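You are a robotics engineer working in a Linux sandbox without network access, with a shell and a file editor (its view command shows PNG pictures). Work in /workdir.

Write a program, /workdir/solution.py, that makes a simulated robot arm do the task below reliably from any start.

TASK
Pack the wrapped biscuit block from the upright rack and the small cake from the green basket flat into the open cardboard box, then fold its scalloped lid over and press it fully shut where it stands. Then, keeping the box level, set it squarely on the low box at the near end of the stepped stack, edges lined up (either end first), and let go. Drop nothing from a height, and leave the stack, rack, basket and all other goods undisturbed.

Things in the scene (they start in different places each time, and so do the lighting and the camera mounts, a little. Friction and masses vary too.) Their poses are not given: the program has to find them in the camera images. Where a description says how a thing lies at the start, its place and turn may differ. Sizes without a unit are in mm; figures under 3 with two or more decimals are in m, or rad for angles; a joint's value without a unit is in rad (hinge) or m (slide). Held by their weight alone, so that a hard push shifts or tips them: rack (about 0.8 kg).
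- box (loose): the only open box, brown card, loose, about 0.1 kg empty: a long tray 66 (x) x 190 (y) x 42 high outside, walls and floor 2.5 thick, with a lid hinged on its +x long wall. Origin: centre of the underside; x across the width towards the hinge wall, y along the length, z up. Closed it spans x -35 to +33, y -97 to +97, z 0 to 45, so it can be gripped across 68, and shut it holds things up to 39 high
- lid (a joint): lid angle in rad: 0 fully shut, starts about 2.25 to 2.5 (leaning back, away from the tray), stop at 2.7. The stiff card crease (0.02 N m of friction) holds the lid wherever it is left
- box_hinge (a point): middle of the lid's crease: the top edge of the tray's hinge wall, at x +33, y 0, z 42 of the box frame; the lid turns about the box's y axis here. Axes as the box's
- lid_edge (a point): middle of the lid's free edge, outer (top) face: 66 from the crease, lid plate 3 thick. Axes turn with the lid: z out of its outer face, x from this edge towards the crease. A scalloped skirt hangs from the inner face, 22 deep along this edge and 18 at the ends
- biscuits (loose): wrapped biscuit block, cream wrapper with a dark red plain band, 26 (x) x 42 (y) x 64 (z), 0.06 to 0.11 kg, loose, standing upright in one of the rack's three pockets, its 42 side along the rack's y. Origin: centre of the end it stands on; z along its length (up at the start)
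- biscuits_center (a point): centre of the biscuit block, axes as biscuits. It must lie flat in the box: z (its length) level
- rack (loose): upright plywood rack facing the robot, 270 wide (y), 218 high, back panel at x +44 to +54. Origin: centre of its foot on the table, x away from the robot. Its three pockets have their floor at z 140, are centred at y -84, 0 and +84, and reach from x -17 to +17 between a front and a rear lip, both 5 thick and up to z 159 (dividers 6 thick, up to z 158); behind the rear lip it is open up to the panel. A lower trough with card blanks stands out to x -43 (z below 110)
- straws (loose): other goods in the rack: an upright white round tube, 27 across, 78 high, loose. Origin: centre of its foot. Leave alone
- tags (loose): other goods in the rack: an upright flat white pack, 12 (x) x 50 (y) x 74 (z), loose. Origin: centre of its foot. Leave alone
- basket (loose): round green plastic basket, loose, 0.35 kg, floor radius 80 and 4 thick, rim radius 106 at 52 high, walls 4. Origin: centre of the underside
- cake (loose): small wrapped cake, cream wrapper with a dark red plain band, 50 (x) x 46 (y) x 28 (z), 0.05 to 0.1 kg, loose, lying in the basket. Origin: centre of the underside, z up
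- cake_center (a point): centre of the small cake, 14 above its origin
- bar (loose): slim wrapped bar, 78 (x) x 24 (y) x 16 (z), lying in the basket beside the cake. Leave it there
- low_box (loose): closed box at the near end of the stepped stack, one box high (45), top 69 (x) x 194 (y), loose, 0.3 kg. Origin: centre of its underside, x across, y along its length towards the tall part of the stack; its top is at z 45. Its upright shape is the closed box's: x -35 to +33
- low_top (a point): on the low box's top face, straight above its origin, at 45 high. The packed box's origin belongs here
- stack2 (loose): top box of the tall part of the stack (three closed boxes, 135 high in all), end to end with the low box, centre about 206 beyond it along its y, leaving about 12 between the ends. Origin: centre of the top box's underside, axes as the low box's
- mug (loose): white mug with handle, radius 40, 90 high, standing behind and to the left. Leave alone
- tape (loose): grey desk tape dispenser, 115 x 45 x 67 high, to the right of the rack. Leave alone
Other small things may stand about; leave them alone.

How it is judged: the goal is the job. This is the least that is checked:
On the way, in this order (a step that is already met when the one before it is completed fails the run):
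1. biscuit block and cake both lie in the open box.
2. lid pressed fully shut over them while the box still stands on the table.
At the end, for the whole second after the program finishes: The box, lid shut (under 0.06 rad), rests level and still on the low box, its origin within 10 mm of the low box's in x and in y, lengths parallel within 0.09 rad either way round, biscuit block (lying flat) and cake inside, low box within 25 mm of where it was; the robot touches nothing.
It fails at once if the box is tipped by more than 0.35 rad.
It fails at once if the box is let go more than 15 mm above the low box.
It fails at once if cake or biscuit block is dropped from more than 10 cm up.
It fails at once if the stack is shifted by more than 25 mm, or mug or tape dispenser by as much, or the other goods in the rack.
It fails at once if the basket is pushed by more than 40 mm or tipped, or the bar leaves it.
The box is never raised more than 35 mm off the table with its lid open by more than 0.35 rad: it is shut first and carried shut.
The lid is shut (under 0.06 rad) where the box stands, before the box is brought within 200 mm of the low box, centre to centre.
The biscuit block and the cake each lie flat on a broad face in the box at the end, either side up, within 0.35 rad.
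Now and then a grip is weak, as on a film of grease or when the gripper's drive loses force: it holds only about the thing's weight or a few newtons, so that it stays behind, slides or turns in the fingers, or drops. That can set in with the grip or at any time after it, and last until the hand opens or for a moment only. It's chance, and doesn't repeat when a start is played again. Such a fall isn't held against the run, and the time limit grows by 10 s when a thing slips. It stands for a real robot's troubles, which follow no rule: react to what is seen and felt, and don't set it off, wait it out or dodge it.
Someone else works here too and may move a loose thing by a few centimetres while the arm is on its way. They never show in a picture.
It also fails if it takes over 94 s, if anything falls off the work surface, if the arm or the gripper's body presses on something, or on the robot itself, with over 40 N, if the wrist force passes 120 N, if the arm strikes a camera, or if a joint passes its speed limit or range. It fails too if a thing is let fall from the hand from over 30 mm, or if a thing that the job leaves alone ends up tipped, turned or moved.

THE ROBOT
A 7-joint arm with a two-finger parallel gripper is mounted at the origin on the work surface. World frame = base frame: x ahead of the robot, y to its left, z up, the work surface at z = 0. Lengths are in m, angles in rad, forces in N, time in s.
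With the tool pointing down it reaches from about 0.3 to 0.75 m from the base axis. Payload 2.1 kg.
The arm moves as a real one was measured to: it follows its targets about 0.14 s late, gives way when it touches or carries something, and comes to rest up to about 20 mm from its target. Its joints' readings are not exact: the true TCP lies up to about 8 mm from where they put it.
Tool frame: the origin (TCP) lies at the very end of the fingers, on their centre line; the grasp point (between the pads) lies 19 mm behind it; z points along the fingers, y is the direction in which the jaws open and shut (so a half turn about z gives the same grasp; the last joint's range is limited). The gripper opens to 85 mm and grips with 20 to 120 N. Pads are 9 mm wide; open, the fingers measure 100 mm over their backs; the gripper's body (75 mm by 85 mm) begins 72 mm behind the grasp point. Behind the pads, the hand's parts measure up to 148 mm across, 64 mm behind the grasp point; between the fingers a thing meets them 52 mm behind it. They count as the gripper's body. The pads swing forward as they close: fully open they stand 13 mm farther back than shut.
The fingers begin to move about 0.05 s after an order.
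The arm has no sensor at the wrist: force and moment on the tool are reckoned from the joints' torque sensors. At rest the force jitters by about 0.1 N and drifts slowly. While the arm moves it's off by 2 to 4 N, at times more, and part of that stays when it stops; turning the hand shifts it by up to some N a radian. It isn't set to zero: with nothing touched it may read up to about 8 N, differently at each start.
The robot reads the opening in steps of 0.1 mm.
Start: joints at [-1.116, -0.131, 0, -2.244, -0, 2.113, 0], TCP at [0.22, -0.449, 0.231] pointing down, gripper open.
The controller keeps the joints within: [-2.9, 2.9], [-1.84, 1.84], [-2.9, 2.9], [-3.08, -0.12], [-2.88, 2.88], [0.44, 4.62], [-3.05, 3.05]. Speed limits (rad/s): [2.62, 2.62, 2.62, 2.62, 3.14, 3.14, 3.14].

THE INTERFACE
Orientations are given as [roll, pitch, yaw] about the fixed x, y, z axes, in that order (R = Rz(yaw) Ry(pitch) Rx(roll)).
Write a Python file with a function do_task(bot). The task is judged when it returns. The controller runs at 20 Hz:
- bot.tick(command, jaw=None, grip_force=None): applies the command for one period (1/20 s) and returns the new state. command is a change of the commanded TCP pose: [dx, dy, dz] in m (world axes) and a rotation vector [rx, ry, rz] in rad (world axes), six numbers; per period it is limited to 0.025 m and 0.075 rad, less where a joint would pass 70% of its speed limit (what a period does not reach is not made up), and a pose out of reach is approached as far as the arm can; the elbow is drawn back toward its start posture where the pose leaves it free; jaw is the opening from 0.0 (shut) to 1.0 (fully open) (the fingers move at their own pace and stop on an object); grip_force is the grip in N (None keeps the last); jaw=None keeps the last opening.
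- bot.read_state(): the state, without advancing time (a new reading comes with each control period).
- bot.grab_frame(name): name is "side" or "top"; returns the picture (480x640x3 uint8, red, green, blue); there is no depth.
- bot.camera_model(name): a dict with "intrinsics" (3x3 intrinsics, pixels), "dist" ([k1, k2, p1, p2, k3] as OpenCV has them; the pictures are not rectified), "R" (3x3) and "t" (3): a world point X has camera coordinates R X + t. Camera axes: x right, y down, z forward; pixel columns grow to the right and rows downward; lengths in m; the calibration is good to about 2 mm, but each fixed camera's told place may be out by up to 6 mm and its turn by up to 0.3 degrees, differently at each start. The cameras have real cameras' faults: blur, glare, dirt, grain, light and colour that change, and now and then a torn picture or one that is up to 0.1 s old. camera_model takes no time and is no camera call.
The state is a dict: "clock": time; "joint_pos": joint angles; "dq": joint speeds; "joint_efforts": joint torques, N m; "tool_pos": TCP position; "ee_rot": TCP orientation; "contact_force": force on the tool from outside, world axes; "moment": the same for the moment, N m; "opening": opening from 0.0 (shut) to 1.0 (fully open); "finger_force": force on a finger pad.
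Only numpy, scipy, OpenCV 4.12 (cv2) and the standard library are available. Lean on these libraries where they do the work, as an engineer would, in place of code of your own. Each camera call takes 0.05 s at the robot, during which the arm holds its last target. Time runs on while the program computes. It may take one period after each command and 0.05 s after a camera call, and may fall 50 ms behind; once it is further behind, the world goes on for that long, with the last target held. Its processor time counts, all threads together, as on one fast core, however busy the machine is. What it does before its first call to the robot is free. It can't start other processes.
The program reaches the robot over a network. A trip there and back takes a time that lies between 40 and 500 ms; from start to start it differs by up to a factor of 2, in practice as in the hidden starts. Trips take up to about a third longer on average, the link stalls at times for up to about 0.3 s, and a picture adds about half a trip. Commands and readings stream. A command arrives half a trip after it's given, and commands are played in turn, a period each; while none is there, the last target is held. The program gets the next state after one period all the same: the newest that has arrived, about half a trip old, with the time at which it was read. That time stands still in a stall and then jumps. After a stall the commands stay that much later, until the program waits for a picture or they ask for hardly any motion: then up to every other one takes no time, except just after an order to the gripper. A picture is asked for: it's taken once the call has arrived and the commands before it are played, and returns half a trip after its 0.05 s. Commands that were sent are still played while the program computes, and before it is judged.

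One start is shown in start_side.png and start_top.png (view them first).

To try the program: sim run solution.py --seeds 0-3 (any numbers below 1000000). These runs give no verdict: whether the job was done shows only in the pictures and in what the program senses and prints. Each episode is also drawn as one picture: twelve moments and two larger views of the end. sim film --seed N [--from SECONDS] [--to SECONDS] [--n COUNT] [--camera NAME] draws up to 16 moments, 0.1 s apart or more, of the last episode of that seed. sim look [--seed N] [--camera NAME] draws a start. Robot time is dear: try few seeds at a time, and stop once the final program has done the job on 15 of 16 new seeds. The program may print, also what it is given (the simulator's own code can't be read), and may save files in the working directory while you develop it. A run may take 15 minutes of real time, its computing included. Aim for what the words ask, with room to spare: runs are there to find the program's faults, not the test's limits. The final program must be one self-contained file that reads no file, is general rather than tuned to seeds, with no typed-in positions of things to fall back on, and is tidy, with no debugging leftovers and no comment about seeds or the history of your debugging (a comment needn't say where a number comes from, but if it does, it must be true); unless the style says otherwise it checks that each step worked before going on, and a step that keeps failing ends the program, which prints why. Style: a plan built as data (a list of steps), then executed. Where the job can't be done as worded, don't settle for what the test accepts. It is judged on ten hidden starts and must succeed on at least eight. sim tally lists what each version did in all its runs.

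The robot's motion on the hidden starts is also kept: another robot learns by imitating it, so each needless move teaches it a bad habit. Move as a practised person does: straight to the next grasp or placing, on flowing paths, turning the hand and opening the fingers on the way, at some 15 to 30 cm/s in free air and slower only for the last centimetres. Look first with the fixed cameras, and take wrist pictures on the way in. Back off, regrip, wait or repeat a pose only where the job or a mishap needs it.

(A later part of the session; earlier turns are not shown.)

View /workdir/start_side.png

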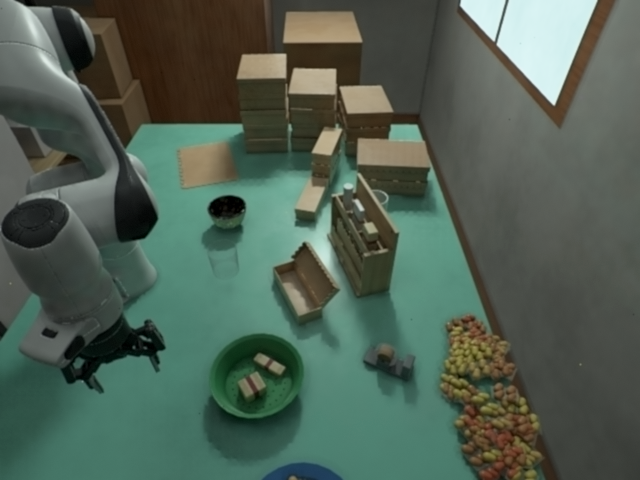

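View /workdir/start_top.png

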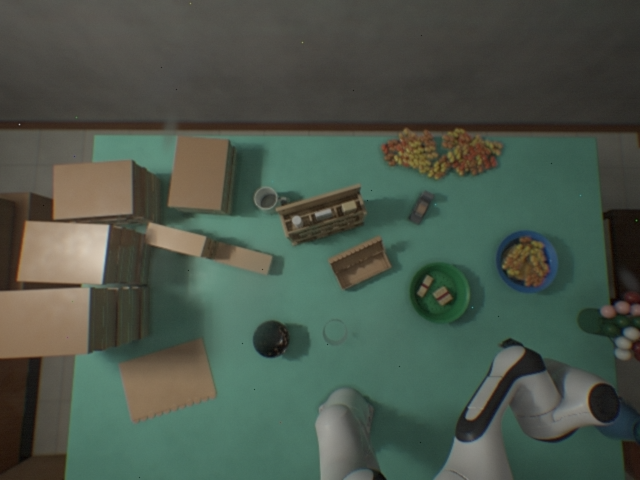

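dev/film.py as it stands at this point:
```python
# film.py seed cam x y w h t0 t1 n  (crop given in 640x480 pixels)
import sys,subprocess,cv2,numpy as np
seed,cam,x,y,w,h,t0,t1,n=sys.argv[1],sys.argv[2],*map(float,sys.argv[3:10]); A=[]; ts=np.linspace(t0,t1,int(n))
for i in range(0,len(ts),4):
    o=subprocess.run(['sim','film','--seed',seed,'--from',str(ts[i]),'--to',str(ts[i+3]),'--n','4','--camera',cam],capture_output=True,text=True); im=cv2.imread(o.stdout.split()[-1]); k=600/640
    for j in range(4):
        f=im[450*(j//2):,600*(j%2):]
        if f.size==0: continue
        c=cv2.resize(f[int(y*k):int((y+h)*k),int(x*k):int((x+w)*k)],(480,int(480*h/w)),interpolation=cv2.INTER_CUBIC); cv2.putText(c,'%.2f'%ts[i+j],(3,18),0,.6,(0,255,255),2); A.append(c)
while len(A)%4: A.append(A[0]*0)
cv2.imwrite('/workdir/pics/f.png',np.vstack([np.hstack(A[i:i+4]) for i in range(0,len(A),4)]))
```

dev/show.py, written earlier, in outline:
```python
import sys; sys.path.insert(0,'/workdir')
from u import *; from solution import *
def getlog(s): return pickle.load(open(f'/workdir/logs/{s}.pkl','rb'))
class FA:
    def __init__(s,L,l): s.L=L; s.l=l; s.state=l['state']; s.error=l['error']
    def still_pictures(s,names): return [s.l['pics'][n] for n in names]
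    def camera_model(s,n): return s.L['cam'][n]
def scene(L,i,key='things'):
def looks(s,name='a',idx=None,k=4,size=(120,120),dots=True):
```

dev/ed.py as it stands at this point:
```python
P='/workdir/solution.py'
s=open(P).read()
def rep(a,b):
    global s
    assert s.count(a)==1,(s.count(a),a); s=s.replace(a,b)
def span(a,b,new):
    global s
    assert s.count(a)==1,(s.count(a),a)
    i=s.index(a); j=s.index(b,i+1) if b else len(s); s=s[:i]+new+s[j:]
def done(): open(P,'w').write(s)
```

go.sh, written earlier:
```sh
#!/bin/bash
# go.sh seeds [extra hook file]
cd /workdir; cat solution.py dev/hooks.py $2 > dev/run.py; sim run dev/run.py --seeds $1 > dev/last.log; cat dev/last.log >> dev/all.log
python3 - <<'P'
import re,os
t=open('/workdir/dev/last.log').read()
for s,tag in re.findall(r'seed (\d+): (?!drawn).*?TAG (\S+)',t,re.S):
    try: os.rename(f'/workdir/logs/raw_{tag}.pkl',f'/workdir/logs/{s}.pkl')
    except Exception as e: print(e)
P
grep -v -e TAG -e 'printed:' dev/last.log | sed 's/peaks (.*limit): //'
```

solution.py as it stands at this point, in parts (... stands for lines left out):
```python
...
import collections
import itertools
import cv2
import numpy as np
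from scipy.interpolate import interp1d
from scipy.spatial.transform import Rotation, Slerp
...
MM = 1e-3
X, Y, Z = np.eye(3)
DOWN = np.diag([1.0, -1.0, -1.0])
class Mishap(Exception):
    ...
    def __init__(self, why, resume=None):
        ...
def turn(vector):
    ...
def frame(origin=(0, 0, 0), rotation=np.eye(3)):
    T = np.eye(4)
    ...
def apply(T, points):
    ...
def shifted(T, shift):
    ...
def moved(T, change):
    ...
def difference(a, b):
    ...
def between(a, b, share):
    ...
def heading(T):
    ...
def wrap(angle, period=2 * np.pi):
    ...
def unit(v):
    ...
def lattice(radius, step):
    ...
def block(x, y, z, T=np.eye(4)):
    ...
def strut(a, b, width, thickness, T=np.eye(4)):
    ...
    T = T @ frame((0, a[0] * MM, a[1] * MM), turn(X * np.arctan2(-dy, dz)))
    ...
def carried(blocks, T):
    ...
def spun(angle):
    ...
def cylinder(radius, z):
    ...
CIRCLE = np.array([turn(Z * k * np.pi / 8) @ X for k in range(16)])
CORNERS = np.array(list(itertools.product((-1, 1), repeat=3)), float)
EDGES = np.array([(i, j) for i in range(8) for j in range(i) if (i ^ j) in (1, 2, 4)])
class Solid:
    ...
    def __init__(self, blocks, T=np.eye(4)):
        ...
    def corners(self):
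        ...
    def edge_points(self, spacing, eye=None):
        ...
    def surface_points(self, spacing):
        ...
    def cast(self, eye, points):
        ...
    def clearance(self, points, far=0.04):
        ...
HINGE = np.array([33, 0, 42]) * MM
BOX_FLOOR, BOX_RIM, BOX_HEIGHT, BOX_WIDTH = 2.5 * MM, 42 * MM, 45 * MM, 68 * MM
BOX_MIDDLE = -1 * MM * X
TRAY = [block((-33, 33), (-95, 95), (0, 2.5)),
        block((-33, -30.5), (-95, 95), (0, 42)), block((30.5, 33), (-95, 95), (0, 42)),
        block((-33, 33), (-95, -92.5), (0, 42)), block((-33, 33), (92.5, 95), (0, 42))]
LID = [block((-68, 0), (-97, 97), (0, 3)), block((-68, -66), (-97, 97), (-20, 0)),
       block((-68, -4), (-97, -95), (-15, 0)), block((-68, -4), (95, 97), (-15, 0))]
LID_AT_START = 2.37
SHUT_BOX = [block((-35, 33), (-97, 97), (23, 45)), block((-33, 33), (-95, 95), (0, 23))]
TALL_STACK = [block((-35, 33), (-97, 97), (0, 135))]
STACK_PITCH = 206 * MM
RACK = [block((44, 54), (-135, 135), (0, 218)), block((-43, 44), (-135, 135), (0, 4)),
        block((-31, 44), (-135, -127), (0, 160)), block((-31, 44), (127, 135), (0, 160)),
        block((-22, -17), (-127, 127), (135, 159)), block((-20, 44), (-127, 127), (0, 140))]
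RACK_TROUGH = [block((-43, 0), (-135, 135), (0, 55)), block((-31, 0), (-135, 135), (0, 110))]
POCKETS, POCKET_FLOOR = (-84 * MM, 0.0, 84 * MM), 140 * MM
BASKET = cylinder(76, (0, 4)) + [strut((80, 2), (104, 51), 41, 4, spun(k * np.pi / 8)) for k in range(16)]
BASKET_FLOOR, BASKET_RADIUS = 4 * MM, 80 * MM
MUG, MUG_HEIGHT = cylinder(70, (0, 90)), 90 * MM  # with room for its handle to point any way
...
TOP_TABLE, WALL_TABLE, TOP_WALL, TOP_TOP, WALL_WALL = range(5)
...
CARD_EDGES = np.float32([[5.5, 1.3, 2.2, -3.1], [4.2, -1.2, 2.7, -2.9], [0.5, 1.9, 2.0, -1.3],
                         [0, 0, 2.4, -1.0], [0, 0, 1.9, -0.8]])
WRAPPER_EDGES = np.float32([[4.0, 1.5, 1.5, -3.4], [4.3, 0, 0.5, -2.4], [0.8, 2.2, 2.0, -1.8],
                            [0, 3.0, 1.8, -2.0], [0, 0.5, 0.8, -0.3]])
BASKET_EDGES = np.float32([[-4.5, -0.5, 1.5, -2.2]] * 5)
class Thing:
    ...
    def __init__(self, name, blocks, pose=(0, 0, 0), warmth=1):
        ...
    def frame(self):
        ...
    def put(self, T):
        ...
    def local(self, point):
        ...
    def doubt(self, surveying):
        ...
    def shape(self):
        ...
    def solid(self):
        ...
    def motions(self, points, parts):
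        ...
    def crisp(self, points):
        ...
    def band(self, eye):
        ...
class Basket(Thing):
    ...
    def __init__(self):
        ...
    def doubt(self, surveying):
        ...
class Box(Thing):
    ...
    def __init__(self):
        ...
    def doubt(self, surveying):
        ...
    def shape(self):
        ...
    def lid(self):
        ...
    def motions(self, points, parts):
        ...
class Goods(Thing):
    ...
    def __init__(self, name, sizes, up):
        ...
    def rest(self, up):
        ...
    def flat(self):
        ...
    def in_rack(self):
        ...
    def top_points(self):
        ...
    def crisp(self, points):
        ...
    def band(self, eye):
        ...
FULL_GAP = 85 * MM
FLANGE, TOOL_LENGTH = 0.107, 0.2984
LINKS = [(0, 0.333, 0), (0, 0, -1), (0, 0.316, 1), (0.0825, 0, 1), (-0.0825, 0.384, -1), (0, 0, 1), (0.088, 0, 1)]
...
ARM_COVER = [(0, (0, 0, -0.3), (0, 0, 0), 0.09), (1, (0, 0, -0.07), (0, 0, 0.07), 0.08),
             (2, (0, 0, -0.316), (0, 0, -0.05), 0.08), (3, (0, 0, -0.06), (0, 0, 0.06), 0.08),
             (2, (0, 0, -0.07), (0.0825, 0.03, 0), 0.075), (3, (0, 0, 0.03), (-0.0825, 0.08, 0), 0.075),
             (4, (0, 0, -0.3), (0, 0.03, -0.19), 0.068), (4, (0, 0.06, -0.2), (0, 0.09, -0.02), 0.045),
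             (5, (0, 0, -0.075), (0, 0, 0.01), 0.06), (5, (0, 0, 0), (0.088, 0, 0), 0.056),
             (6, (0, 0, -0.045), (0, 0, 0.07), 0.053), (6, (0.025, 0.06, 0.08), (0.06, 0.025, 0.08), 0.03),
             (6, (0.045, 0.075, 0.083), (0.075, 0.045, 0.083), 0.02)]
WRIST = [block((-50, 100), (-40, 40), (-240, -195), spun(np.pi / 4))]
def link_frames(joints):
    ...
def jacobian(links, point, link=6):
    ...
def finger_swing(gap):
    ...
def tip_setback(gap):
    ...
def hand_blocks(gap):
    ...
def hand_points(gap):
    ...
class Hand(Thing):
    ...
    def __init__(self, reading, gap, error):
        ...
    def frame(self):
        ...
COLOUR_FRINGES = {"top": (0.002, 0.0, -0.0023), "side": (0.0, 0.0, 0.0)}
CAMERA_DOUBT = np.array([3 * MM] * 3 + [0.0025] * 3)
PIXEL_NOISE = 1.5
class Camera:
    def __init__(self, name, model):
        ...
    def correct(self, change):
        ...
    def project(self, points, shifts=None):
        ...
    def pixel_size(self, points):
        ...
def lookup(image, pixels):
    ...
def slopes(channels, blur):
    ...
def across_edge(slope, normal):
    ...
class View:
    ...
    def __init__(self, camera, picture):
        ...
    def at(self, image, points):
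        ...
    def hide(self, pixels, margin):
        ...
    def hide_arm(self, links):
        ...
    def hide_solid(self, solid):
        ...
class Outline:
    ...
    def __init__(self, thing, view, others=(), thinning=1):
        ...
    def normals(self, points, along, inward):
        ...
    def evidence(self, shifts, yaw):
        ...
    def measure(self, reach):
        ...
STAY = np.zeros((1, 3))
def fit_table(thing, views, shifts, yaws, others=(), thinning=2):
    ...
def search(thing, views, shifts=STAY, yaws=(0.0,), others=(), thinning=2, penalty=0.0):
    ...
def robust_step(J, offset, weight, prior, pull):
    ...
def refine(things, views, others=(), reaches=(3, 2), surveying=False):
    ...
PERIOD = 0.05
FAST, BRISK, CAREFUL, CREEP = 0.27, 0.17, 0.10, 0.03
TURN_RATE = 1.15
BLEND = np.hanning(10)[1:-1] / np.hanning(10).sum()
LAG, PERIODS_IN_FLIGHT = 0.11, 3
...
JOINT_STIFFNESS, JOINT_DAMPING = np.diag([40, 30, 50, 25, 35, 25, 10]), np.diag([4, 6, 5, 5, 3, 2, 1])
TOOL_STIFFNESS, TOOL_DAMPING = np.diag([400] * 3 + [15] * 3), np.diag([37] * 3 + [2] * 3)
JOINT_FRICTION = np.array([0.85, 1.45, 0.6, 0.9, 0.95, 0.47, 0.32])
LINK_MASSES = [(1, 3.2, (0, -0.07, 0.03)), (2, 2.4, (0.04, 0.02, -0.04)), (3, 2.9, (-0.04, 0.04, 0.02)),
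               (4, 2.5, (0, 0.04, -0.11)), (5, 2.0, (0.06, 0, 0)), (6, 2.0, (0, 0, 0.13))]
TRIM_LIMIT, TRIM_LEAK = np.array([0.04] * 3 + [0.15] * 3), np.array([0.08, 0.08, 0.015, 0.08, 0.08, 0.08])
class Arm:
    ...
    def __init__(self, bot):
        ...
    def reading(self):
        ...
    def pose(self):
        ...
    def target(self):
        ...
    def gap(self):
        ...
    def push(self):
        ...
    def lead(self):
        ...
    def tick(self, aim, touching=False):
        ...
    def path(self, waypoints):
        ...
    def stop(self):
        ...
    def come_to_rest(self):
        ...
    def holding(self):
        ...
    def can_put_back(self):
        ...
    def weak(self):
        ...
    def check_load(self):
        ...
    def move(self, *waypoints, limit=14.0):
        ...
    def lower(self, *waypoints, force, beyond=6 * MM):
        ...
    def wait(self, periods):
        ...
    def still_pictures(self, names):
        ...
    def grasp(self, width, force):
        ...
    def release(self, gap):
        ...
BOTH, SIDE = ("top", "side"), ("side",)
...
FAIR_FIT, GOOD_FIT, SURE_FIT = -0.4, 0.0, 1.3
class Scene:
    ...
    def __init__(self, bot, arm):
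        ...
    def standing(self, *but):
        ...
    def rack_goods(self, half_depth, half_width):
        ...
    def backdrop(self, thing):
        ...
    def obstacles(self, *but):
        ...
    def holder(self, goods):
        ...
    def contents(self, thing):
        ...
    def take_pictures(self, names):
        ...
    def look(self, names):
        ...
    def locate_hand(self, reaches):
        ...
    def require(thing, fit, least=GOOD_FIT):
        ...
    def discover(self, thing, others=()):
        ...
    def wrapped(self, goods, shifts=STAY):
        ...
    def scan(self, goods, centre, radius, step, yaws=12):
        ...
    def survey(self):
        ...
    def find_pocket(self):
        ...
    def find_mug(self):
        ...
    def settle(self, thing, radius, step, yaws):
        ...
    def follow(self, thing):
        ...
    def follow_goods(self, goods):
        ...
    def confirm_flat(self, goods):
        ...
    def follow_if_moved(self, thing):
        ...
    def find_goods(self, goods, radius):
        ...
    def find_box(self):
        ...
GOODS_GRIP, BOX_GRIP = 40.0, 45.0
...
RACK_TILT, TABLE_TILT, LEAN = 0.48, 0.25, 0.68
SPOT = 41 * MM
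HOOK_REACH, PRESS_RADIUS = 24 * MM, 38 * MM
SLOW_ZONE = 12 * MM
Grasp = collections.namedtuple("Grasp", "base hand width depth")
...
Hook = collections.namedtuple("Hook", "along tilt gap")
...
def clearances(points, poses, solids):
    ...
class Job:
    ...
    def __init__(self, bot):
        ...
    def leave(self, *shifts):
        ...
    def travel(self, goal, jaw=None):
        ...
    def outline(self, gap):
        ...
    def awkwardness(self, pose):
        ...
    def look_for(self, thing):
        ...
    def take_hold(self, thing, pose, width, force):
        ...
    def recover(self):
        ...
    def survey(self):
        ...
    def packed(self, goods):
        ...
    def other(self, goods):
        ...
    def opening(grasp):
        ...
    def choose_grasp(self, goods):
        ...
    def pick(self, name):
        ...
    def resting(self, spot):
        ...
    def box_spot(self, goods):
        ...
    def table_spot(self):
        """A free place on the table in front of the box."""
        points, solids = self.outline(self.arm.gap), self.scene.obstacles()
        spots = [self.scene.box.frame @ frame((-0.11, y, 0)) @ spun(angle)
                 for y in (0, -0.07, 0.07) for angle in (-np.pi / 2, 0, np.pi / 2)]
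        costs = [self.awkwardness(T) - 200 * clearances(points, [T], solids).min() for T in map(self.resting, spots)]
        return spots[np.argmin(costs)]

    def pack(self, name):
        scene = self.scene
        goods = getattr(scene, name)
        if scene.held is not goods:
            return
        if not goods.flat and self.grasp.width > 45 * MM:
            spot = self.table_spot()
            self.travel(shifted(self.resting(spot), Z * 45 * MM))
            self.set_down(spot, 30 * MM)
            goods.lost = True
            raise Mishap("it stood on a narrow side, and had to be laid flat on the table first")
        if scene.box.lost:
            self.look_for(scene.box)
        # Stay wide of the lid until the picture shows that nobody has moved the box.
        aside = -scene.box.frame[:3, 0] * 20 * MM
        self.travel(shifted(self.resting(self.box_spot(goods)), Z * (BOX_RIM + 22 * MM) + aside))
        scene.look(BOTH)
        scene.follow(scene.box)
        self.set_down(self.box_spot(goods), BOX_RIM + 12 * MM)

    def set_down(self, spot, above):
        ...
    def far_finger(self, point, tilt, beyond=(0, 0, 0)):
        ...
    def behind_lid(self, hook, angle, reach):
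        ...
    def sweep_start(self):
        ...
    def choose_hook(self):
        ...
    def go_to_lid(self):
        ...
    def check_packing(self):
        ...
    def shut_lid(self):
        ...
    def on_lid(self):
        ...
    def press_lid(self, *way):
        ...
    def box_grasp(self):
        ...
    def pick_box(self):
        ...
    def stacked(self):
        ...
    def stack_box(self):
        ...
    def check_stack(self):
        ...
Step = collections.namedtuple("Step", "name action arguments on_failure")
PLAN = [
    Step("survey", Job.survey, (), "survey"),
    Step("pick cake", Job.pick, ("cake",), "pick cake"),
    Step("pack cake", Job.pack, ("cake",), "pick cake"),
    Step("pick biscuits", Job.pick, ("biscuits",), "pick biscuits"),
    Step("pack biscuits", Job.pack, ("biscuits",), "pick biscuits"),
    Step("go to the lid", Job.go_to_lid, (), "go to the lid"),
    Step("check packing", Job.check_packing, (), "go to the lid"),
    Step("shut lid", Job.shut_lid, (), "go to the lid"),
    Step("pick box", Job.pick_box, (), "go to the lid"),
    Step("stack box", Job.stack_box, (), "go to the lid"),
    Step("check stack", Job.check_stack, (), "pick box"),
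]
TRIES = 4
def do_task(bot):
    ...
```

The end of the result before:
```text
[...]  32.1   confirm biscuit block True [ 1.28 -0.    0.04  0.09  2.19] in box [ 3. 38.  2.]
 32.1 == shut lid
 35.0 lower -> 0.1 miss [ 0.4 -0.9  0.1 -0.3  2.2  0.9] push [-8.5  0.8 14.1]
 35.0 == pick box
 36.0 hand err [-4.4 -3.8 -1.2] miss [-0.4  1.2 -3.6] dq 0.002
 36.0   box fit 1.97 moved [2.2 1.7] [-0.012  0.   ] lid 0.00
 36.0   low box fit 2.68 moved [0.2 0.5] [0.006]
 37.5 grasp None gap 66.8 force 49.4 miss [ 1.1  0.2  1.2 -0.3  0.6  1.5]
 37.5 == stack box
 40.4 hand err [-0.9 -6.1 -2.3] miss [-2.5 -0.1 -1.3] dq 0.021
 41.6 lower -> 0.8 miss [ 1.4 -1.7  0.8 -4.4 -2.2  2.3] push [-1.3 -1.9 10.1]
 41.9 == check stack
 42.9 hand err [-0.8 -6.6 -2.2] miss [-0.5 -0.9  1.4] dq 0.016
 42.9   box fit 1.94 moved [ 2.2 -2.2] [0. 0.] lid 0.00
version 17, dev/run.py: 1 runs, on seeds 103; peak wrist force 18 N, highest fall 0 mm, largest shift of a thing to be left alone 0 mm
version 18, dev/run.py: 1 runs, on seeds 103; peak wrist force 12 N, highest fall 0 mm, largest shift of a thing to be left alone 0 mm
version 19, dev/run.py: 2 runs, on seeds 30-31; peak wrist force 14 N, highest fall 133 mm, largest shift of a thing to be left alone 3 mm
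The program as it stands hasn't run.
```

```bash
cd /workdir/dev && export OMP_NUM_THREADS=1 OPENBLAS_NUM_THREADS=1 && python3 film.py 30 side 170 170 180 160 17.2 22.0 16
```

View /workdir/pics/f.png

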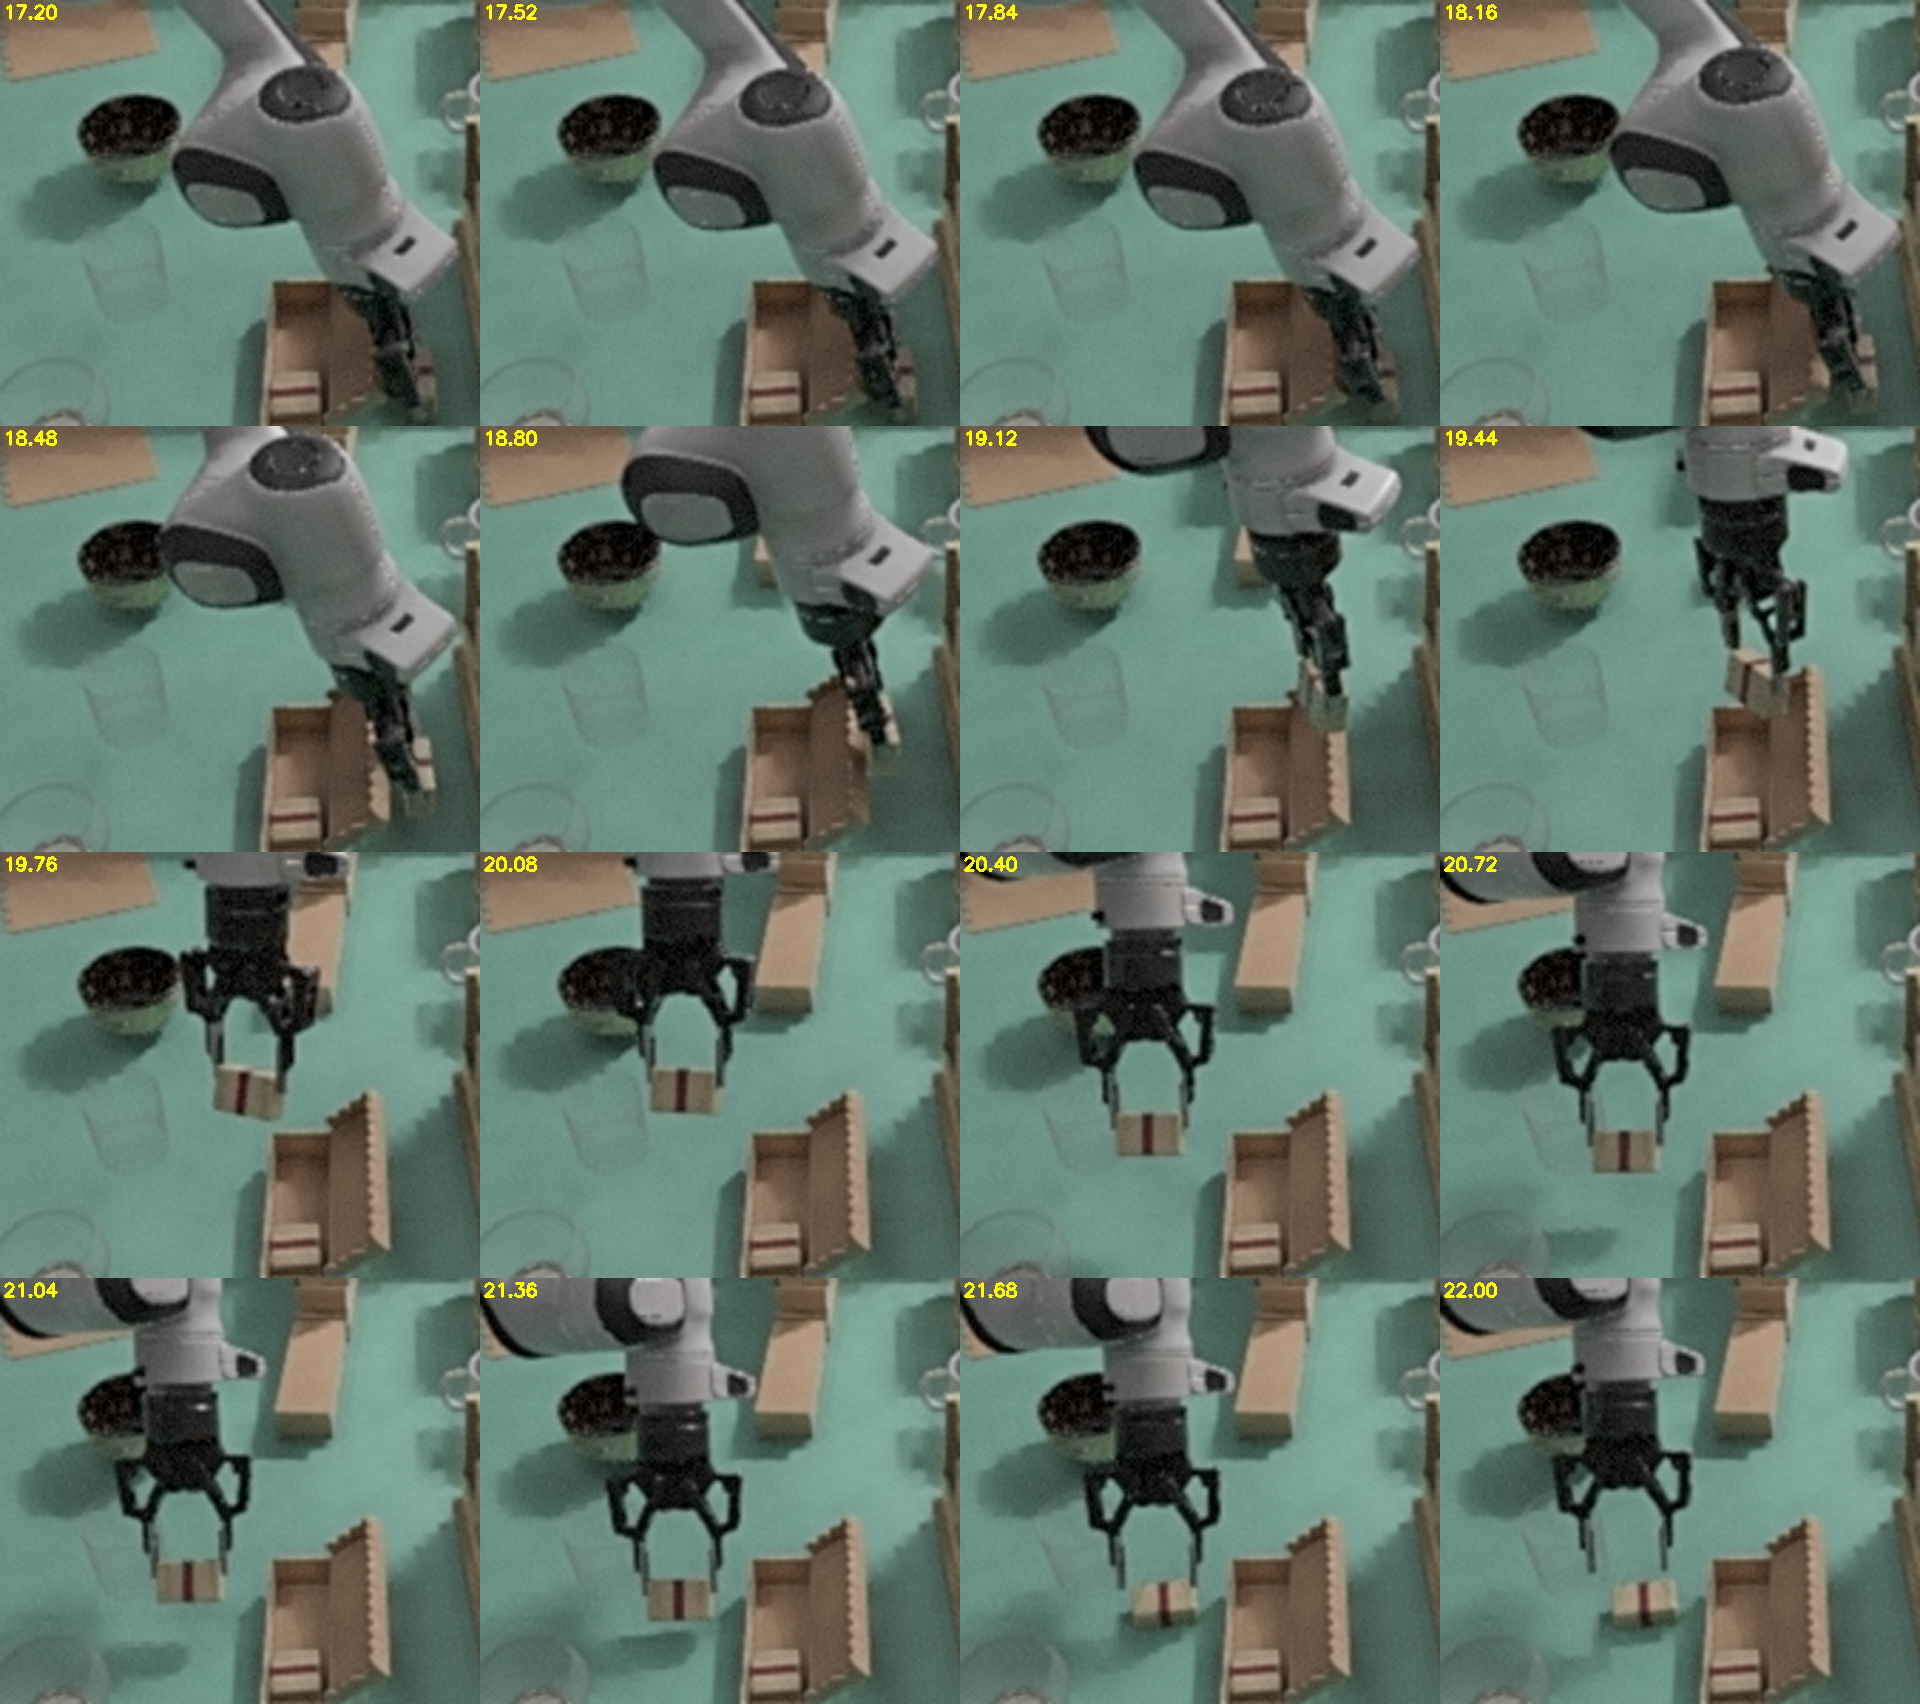

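```bash
cd /workdir/dev && export OMP_NUM_THREADS=1 OPENBLAS_NUM_THREADS=1 && python3 - <<'P'
from show import *
for x in getlog(30)['ticks']:
    s=x[0]
    if 20.0<s['clock']<21.7: print('%.2f'%s['clock'],np.array(s['tool_pos'])*1e3,np.array(s['contact_force']),x[6],np.array(s['joint_pos']).round(2),np.array(s['dq']).round(2))
P
python3 - <<'P'
import sys; sys.path.insert(0,'/workdir/dev')
import os; os.chdir('/workdir/dev')
from show import *
import glob
for f in sorted(glob.glob('/workdir/logs/[0-9]*.pkl')):
    L=pickle.load(open(f,'rb'))
    print(os.path.basename(f),[e.split('->')[1].split()[0] for e in L.get('events',[]) if 'lower ->' in e])
P
```

```text
20.03 [384.89  -35.126 168.911] [ 1.949 -3.44   3.213] [0.    0.744 0.842] [ 0.01 -0.28  0.2  -2.61 -0.52  2.12 -0.77] [ 0.2  -0.15  0.23 -0.42 -0.36 -0.01 -0.16]
20.08 [378.211 -33.663 164.481] [ 1.675 -3.504  4.626] [-0.054  0.46   2.035] [ 0.02 -0.29  0.21 -2.63 -0.53  2.12 -0.77] [ 0.17 -0.03  0.22 -0.42 -0.43  0.03 -0.  ]
20.13 [372.595 -32.948 158.159] [ 1.046 -2.288  3.809] [-0.463  1.456  0.998] [ 0.03 -0.29  0.22 -2.65 -0.56  2.13 -0.77] [ 0.11  0.07  0.2  -0.44 -0.5   0.25  0.  ]
20.18 [368.069 -32.612 149.912] [ 2.111 -2.09   3.884] [0.383 1.433 0.853] [ 0.03 -0.28  0.23 -2.67 -0.58  2.15 -0.77] [ 0.03  0.23  0.19 -0.4  -0.54  0.33  0.14]
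20.23 [364.651 -32.657 141.817] [ 0.942 -3.486  3.879] [-0.567  0.     0.628] [ 0.03 -0.27  0.24 -2.69 -0.61  2.16 -0.76] [ 0.    0.35  0.19 -0.35 -0.59  0.35  0.33]
20.27 [360.792 -32.757 130.984] [ 1.494 -3.856  2.51 ] [ 0.    -0.15  -0.521] [ 0.03 -0.25  0.25 -2.71 -0.64  2.18 -0.74] [-0.    0.47  0.17 -0.28 -0.62  0.36  0.41]
20.33 [356.664 -32.34  117.521] [ 1.44  -3.123  1.881] [ 0.     0.363 -0.93 ] [ 0.03 -0.21  0.26 -2.72 -0.67  2.2  -0.72] [ 0.02  0.58  0.12 -0.2  -0.62  0.34  0.44]
20.38 [353.377 -31.465 105.906] [ 2.366 -3.063  2.508] [ 0.707  0.204 -0.084] [ 0.03 -0.19  0.26 -2.73 -0.7   2.22 -0.69] [ 0.04  0.61  0.09 -0.13 -0.57  0.3   0.43]
20.43 [350.571 -30.124  95.162] [ 1.496 -4.045  0.958] [ 0.    -0.558 -1.413] [ 0.03 -0.15  0.27 -2.73 -0.73  2.23 -0.67] [ 0.06  0.59  0.04 -0.04 -0.46  0.23  0.37]
20.48 [348.204 -28.535  85.877] [ 1.366 -3.625  1.333] [ 0.     0.    -0.818] [ 0.04 -0.13  0.27 -2.73 -0.75  2.24 -0.66] [ 0.07  0.52  0.    0.   -0.33  0.18  0.28]
20.53 [345.977 -26.852  78.215] [ 0.914 -3.612  1.835] [-0.232  0.    -0.096] [ 0.04 -0.1   0.27 -2.73 -0.76  2.25 -0.65] [ 0.06  0.4   0.   -0.   -0.21  0.14  0.19]
20.58 [343.958 -25.229  72.456] [ 1.093 -3.258  1.088] [ 0.     0.134 -0.623] [ 0.04 -0.09  0.27 -2.73 -0.77  2.25 -0.64] [ 0.06  0.28  0.    0.01 -0.12  0.1   0.12]
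20.63 [342.563 -23.7    68.661] [ 2.13  -4.078  1.03 ] [ 0.817 -0.465 -0.462] [ 0.05 -0.08  0.27 -2.73 -0.78  2.26 -0.63] [ 0.06  0.17 -0.    0.01 -0.06  0.06  0.07]
20.68 [341.767 -22.28   66.435] [ 2.535 -4.739  2.125] [ 1.002 -0.907  0.414] [ 0.05 -0.07  0.27 -2.73 -0.78  2.26 -0.63] [ 0.06  0.09 -0.    0.   -0.04  0.04  0.06]
20.73 [341.588 -21.054  65.373] [ 2.73  -4.504  2.23 ] [ 0.976 -0.451  0.299] [ 0.05 -0.07  0.27 -2.73 -0.78  2.26 -0.63] [ 0.06  0.04 -0.   -0.   -0.06  0.02  0.08]
20.78 [341.894 -19.995  64.852] [ 3.152 -5.21   3.247] [ 1.179 -0.938  1.095] [ 0.06 -0.06  0.27 -2.73 -0.78  2.26 -0.62] [ 0.06  0.04  0.   -0.   -0.1   0.03  0.12]
20.82 [342.437 -19.265  64.43 ] [ 3.699 -4.349  2.787] [1.506 0.    0.415] [ 0.06 -0.06  0.27 -2.73 -0.79  2.26 -0.62] [ 0.05  0.05 -0.01 -0.   -0.14  0.04  0.17]
20.88 [343.142 -18.715  63.456] [ 2.969 -3.012  2.421] [0.556 1.117 0.   ] [ 0.06 -0.06  0.27 -2.73 -0.8   2.27 -0.61] [ 0.05  0.1  -0.03 -0.   -0.2   0.07  0.23]
20.93 [343.874 -18.532  61.317] [ 2.759 -3.375  2.317] [0.126 0.534 0.   ] [ 0.06 -0.05  0.26 -2.73 -0.81  2.27 -0.59] [ 0.04  0.16 -0.07  0.   -0.25  0.11  0.26]
20.98 [344.252 -18.94   58.556] [ 1.827 -2.457  2.222] [-0.587  1.232  0.   ] [ 0.07 -0.04  0.26 -2.73 -0.82  2.28 -0.58] [ 0.04  0.2  -0.11  0.   -0.27  0.13  0.27]
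21.03 [344.433 -19.791  55.14 ] [ 1.984 -1.961  3.57 ] [-0.209  1.508  1.128] [ 0.07 -0.03  0.25 -2.73 -0.84  2.28 -0.56] [ 0.03  0.24 -0.14  0.02 -0.27  0.13  0.25]
21.08 [344.658 -20.962  51.451] [ 1.481 -3.884  1.855] [-0.492 -0.195 -0.367] [ 0.07 -0.02  0.24 -2.73 -0.85  2.29 -0.55] [ 0.02  0.26 -0.15  0.05 -0.25  0.12  0.21]
21.12 [345.09  -21.868  48.382] [ 1.748 -4.468  2.703] [-0.006 -0.559  0.261] [ 0.07 -0.01  0.24 -2.73 -0.86  2.3  -0.54] [ 0.03  0.27 -0.15  0.07 -0.23  0.11  0.2 ]
21.18 [345.689 -23.029  44.18 ] [ 2.564 -3.261 11.259] [0.591 0.428 8.597] [ 0.07  0.01  0.23 -2.72 -0.87  2.3  -0.53] [ 0.03  0.25 -0.14  0.1  -0.25  0.03  0.11]
21.23 [348.552 -24.678  43.036] [ 2.349 -4.841  6.75 ] [ 0.155 -0.932  3.867] [ 0.07  0.02  0.22 -2.72 -0.89  2.3  -0.53] [ 0.04  0.16 -0.15  0.16 -0.15  0.01  0.05]
21.28 [350.936 -25.679  42.202] [ 1.519 -3.83   6.048] [-0.455  0.     2.946] [ 0.08  0.03  0.22 -2.71 -0.89  2.3  -0.53] [ 0.04  0.14 -0.14  0.11 -0.09  0.02  0.03]
21.33 [351.835 -25.95   40.366] [ 0.824 -4.095  3.119] [-0.93  -0.045  0.   ] [ 0.08  0.03  0.21 -2.71 -0.89  2.31 -0.53] [ 0.05  0.16 -0.12  0.05 -0.06  0.1   0.08]
21.38 [352.126 -26.192  38.182] [ 4.719 -6.479  9.78 ] [ 2.745 -2.209  6.441] [ 0.08  0.04  0.2  -2.7  -0.9   2.31 -0.52] [ 0.07  0.14 -0.11  0.07 -0.19  0.01  0.06]
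21.43 [353.464 -26.78   37.618] [ 3.535 -5.566  8.674] [ 1.341 -1.076  5.115] [ 0.08  0.05  0.2  -2.7  -0.91  2.31 -0.52] [ 0.07  0.08 -0.11  0.08 -0.01 -0.01 -0.  ]
21.48 [355.073 -27.038  38.03 ] [ 2.286 -4.36   3.373] [0. 0. 0.] [ 0.09  0.05  0.19 -2.7  -0.91  2.31 -0.52] [ 0.05 -0.01 -0.08  0.03  0.01 -0.    0.  ]
21.53 [355.234 -27.042  38.265] [ 0.532 -4.35   2.583] [-1.534  0.    -0.57 ] [ 0.09  0.05  0.19 -2.7  -0.9   2.31 -0.52] [ 0.06 -0.02 -0.05 -0.01  0.08  0.01 -0.  ]
21.57 [354.415 -26.46   38.217] [ 1.969 -4.886  2.55 ] [ 0.    -0.316 -0.383] [ 0.09  0.05  0.19 -2.7  -0.9   2.31 -0.52] [ 0.08 -0.04 -0.03 -0.03  0.13 -0.01 -0.  ]
21.63 [352.915 -25.048  38.709] [ 3.575 -5.373  3.419] [ 1.386 -0.583  0.266] [ 0.1   0.04  0.19 -2.7  -0.89  2.31 -0.52] [ 0.09 -0.12 -0.02 -0.08  0.14  0.   -0.  ]
21.68 [351.57  -23.474  39.814] [ 3.985 -5.207  3.187] [ 1.576 -0.197  0.   ] [ 0.1   0.03  0.19 -2.7  -0.89  2.31 -0.52] [ 0.11 -0.16  0.   -0.1   0.15  0.   -0.  ]
0.pkl ['-1.6', '-0.6', '0.2', '-10.9', '0.5', '4.8', '-7.7']
10.pkl ['-1.3', '0.4', '1.5', '1.2']
103.pkl ['0.4', '1.9', '2.2', '0.5']
11.pkl ['7.7', '-0.2', '0.9', '24.7', '24.5']
12.pkl ['0.3', '-1.2', '-1.4', '26.4', '26.1', '1.3']
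2.pkl ['1.8']
20.pkl ['-0.2', '-1.7', '0.1', '-1.0']
21.pkl ['-1.1', '0.4', '0.9', '0.7']
22.pkl ['-0.1', '-0.1', '0.5', '0.4']
23.pkl ['0.4', '0.1', '-1.2', '-0.4']
24.pkl ['0.9', '0.4', '0.5', '1.5']
25.pkl ['-0.4', '0.3', '0.4', '0.9']
26.pkl ['0.7', '-6.6', '0.2', '0.7', '-0.8', '2.1', '-0.0']
27.pkl ['-0.1', '-1.3', '-0.9', '0.2']
30.pkl ['0.9', '20.4', '3.8', '0.1', '0.8']
31.pkl ['0.1', '1.3', '2.6', '0.8']
4.pkl ['0.1', 'MISHAP', '21.0']
7.pkl ['-0.6', '3.7', '2.4', '0.4']
8.pkl ['-0.1', '-0.2', '-0.1', '-0.5']
9.pkl ['-6.2', '-1.2', '-1.5', '2.4']
```

```bash
cd /workdir/dev && export OMP_NUM_THREADS=1 OPENBLAS_NUM_THREADS=1 && python3 - <<'P'
from ed import *
span('''        """A free place on the table in front of the box."""''','''    def pack(self, name):''','''        """A free place close in front of the box, where the hand leans over it and not over other things."""
        points, solids = self.outline(self.arm.gap), self.scene.obstacles()
        spots = [self.scene.box.frame @ frame((-85 * MM, y * MM, 0)) for y in (0, -60, 60)]
        return max(spots, key=lambda T: min(18 * MM, *clearances(points, [self.resting(T)], solids)))

''')
done()
P
./go.sh 30 dev/i2.py; python3 show.py 30 | grep -v "box fit\|block fit" | sed -n 12,45p
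```

```text
seed 30: ran (44.61 s, 1.86 s of it while the program computed)
  {'wrist_N': 14.2, 'joint_speed': 0.63}
    13.2 s, pack biscuits: it slipped out of the fingers
    21.3 s, pack biscuits: it stood on a narrow side, and had to be laid flat on the table first
    done: the shut box is off the low box by +3.3 mm across, -2.1 mm along and -0.006 rad
seed 30 drawn, picture: /workdir/pics/film_52_30.png
1 run
  8.1 == pick biscuits
 10.2 hand err [-4.7 -4.2 -1.1] miss [ 0.2 -0.2 -4.7] dq 0.034
 10.2   rack fit 1.63 moved [-0.  0.] [0.]
 11.7 grasp None gap 40.0 force 42.0 miss [ 1.3  0.1  0.7 -1.5 -2.3  1.7]
 11.7 == pack biscuits
 12.8 INJECT biscuit block at [ 0.594 -0.008  0.211]
 13.5 == pick biscuits
 14.5 hand err [-3.1 -4.6 -0.9] miss [ 0.4 -0.5 -1.3] dq 0.008
 16.3 hand err [-5.4 -4.7 -1.1] miss [ 2.2 -2.3  2.2] dq 0.026
 17.8 grasp None gap 61.8 force 45.9 miss [ 1.7  0.   1.3  0.8 -3.7 -0. ]
 17.8 == pack biscuits
 21.0 lower -> 0.3 miss [-0.9  1.3  0.3  2.2  1.3  0.2] push [-1.4  3.5  5.6]
 21.3 == pick biscuits
 22.5 hand err [-3.1 -4.  -0.9] miss [-1.2 -0.8  0.7] dq 0.010
 24.2 hand err [-3.8 -3.1 -0.8] miss [-4.5  2.1 -1.8] dq 0.013
 25.6 hand err [-4.1 -2.9 -0.6] miss [ 0.9  1.6 -3. ] dq 0.049
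 27.2 grasp None gap 61.8 force 44.5 miss [ 1.3  0.6  0.4 -0.9 -1.2  1.4]
 27.2 == pack biscuits
 28.6 hand err [-4.  -4.1 -0.6] miss [-1.5 -1.7 -5.9] dq 0.005
 29.9 lower -> 3.0 miss [ 0.1 -0.5  3.   0.7  1.1  0.7] push [-8.3  2.6 27.2]
 30.1 == go to the lid
 32.4 hand err [-4.4 -4.7 -0.9] miss [ 0.3  1.2 -1.2] dq 0.064
 32.4 == check packing
 32.4   confirm cake True [ 1.28 -0.51  0.57 -0.17  1.82] in box [ -3. -41.   2.]
 32.4   confirm biscuit block True [ 1.17 -0.77 -0.13  0.    2.01] in box [-0. 38.  2.]
 32.4 == shut lid
 35.3 lower -> 0.6 miss [0.7 0.  0.6 0.4 1.8 1.2] push [-6.9  1.9 14. ]
 35.3 == pick box
 36.3 hand err [-4.3 -4.2 -0.7] miss [-0.8  0.5 -3.6] dq 0.003
 37.8 grasp None gap 66.8 force 49.3 miss [ 1.6  0.2  1.5  0.6 -0.1  1. ]
 37.8 == stack box
 40.6 hand err [-1.9 -6.6 -1.9] miss [-2.8 -1.2 -2.4] dq 0.026
 41.9 lower -> 0.9 miss [ 1.3 -1.7  0.9 -4.  -1.9  1.7] push [-3.6 -0.2  9.5]
 42.1 == check stack
```

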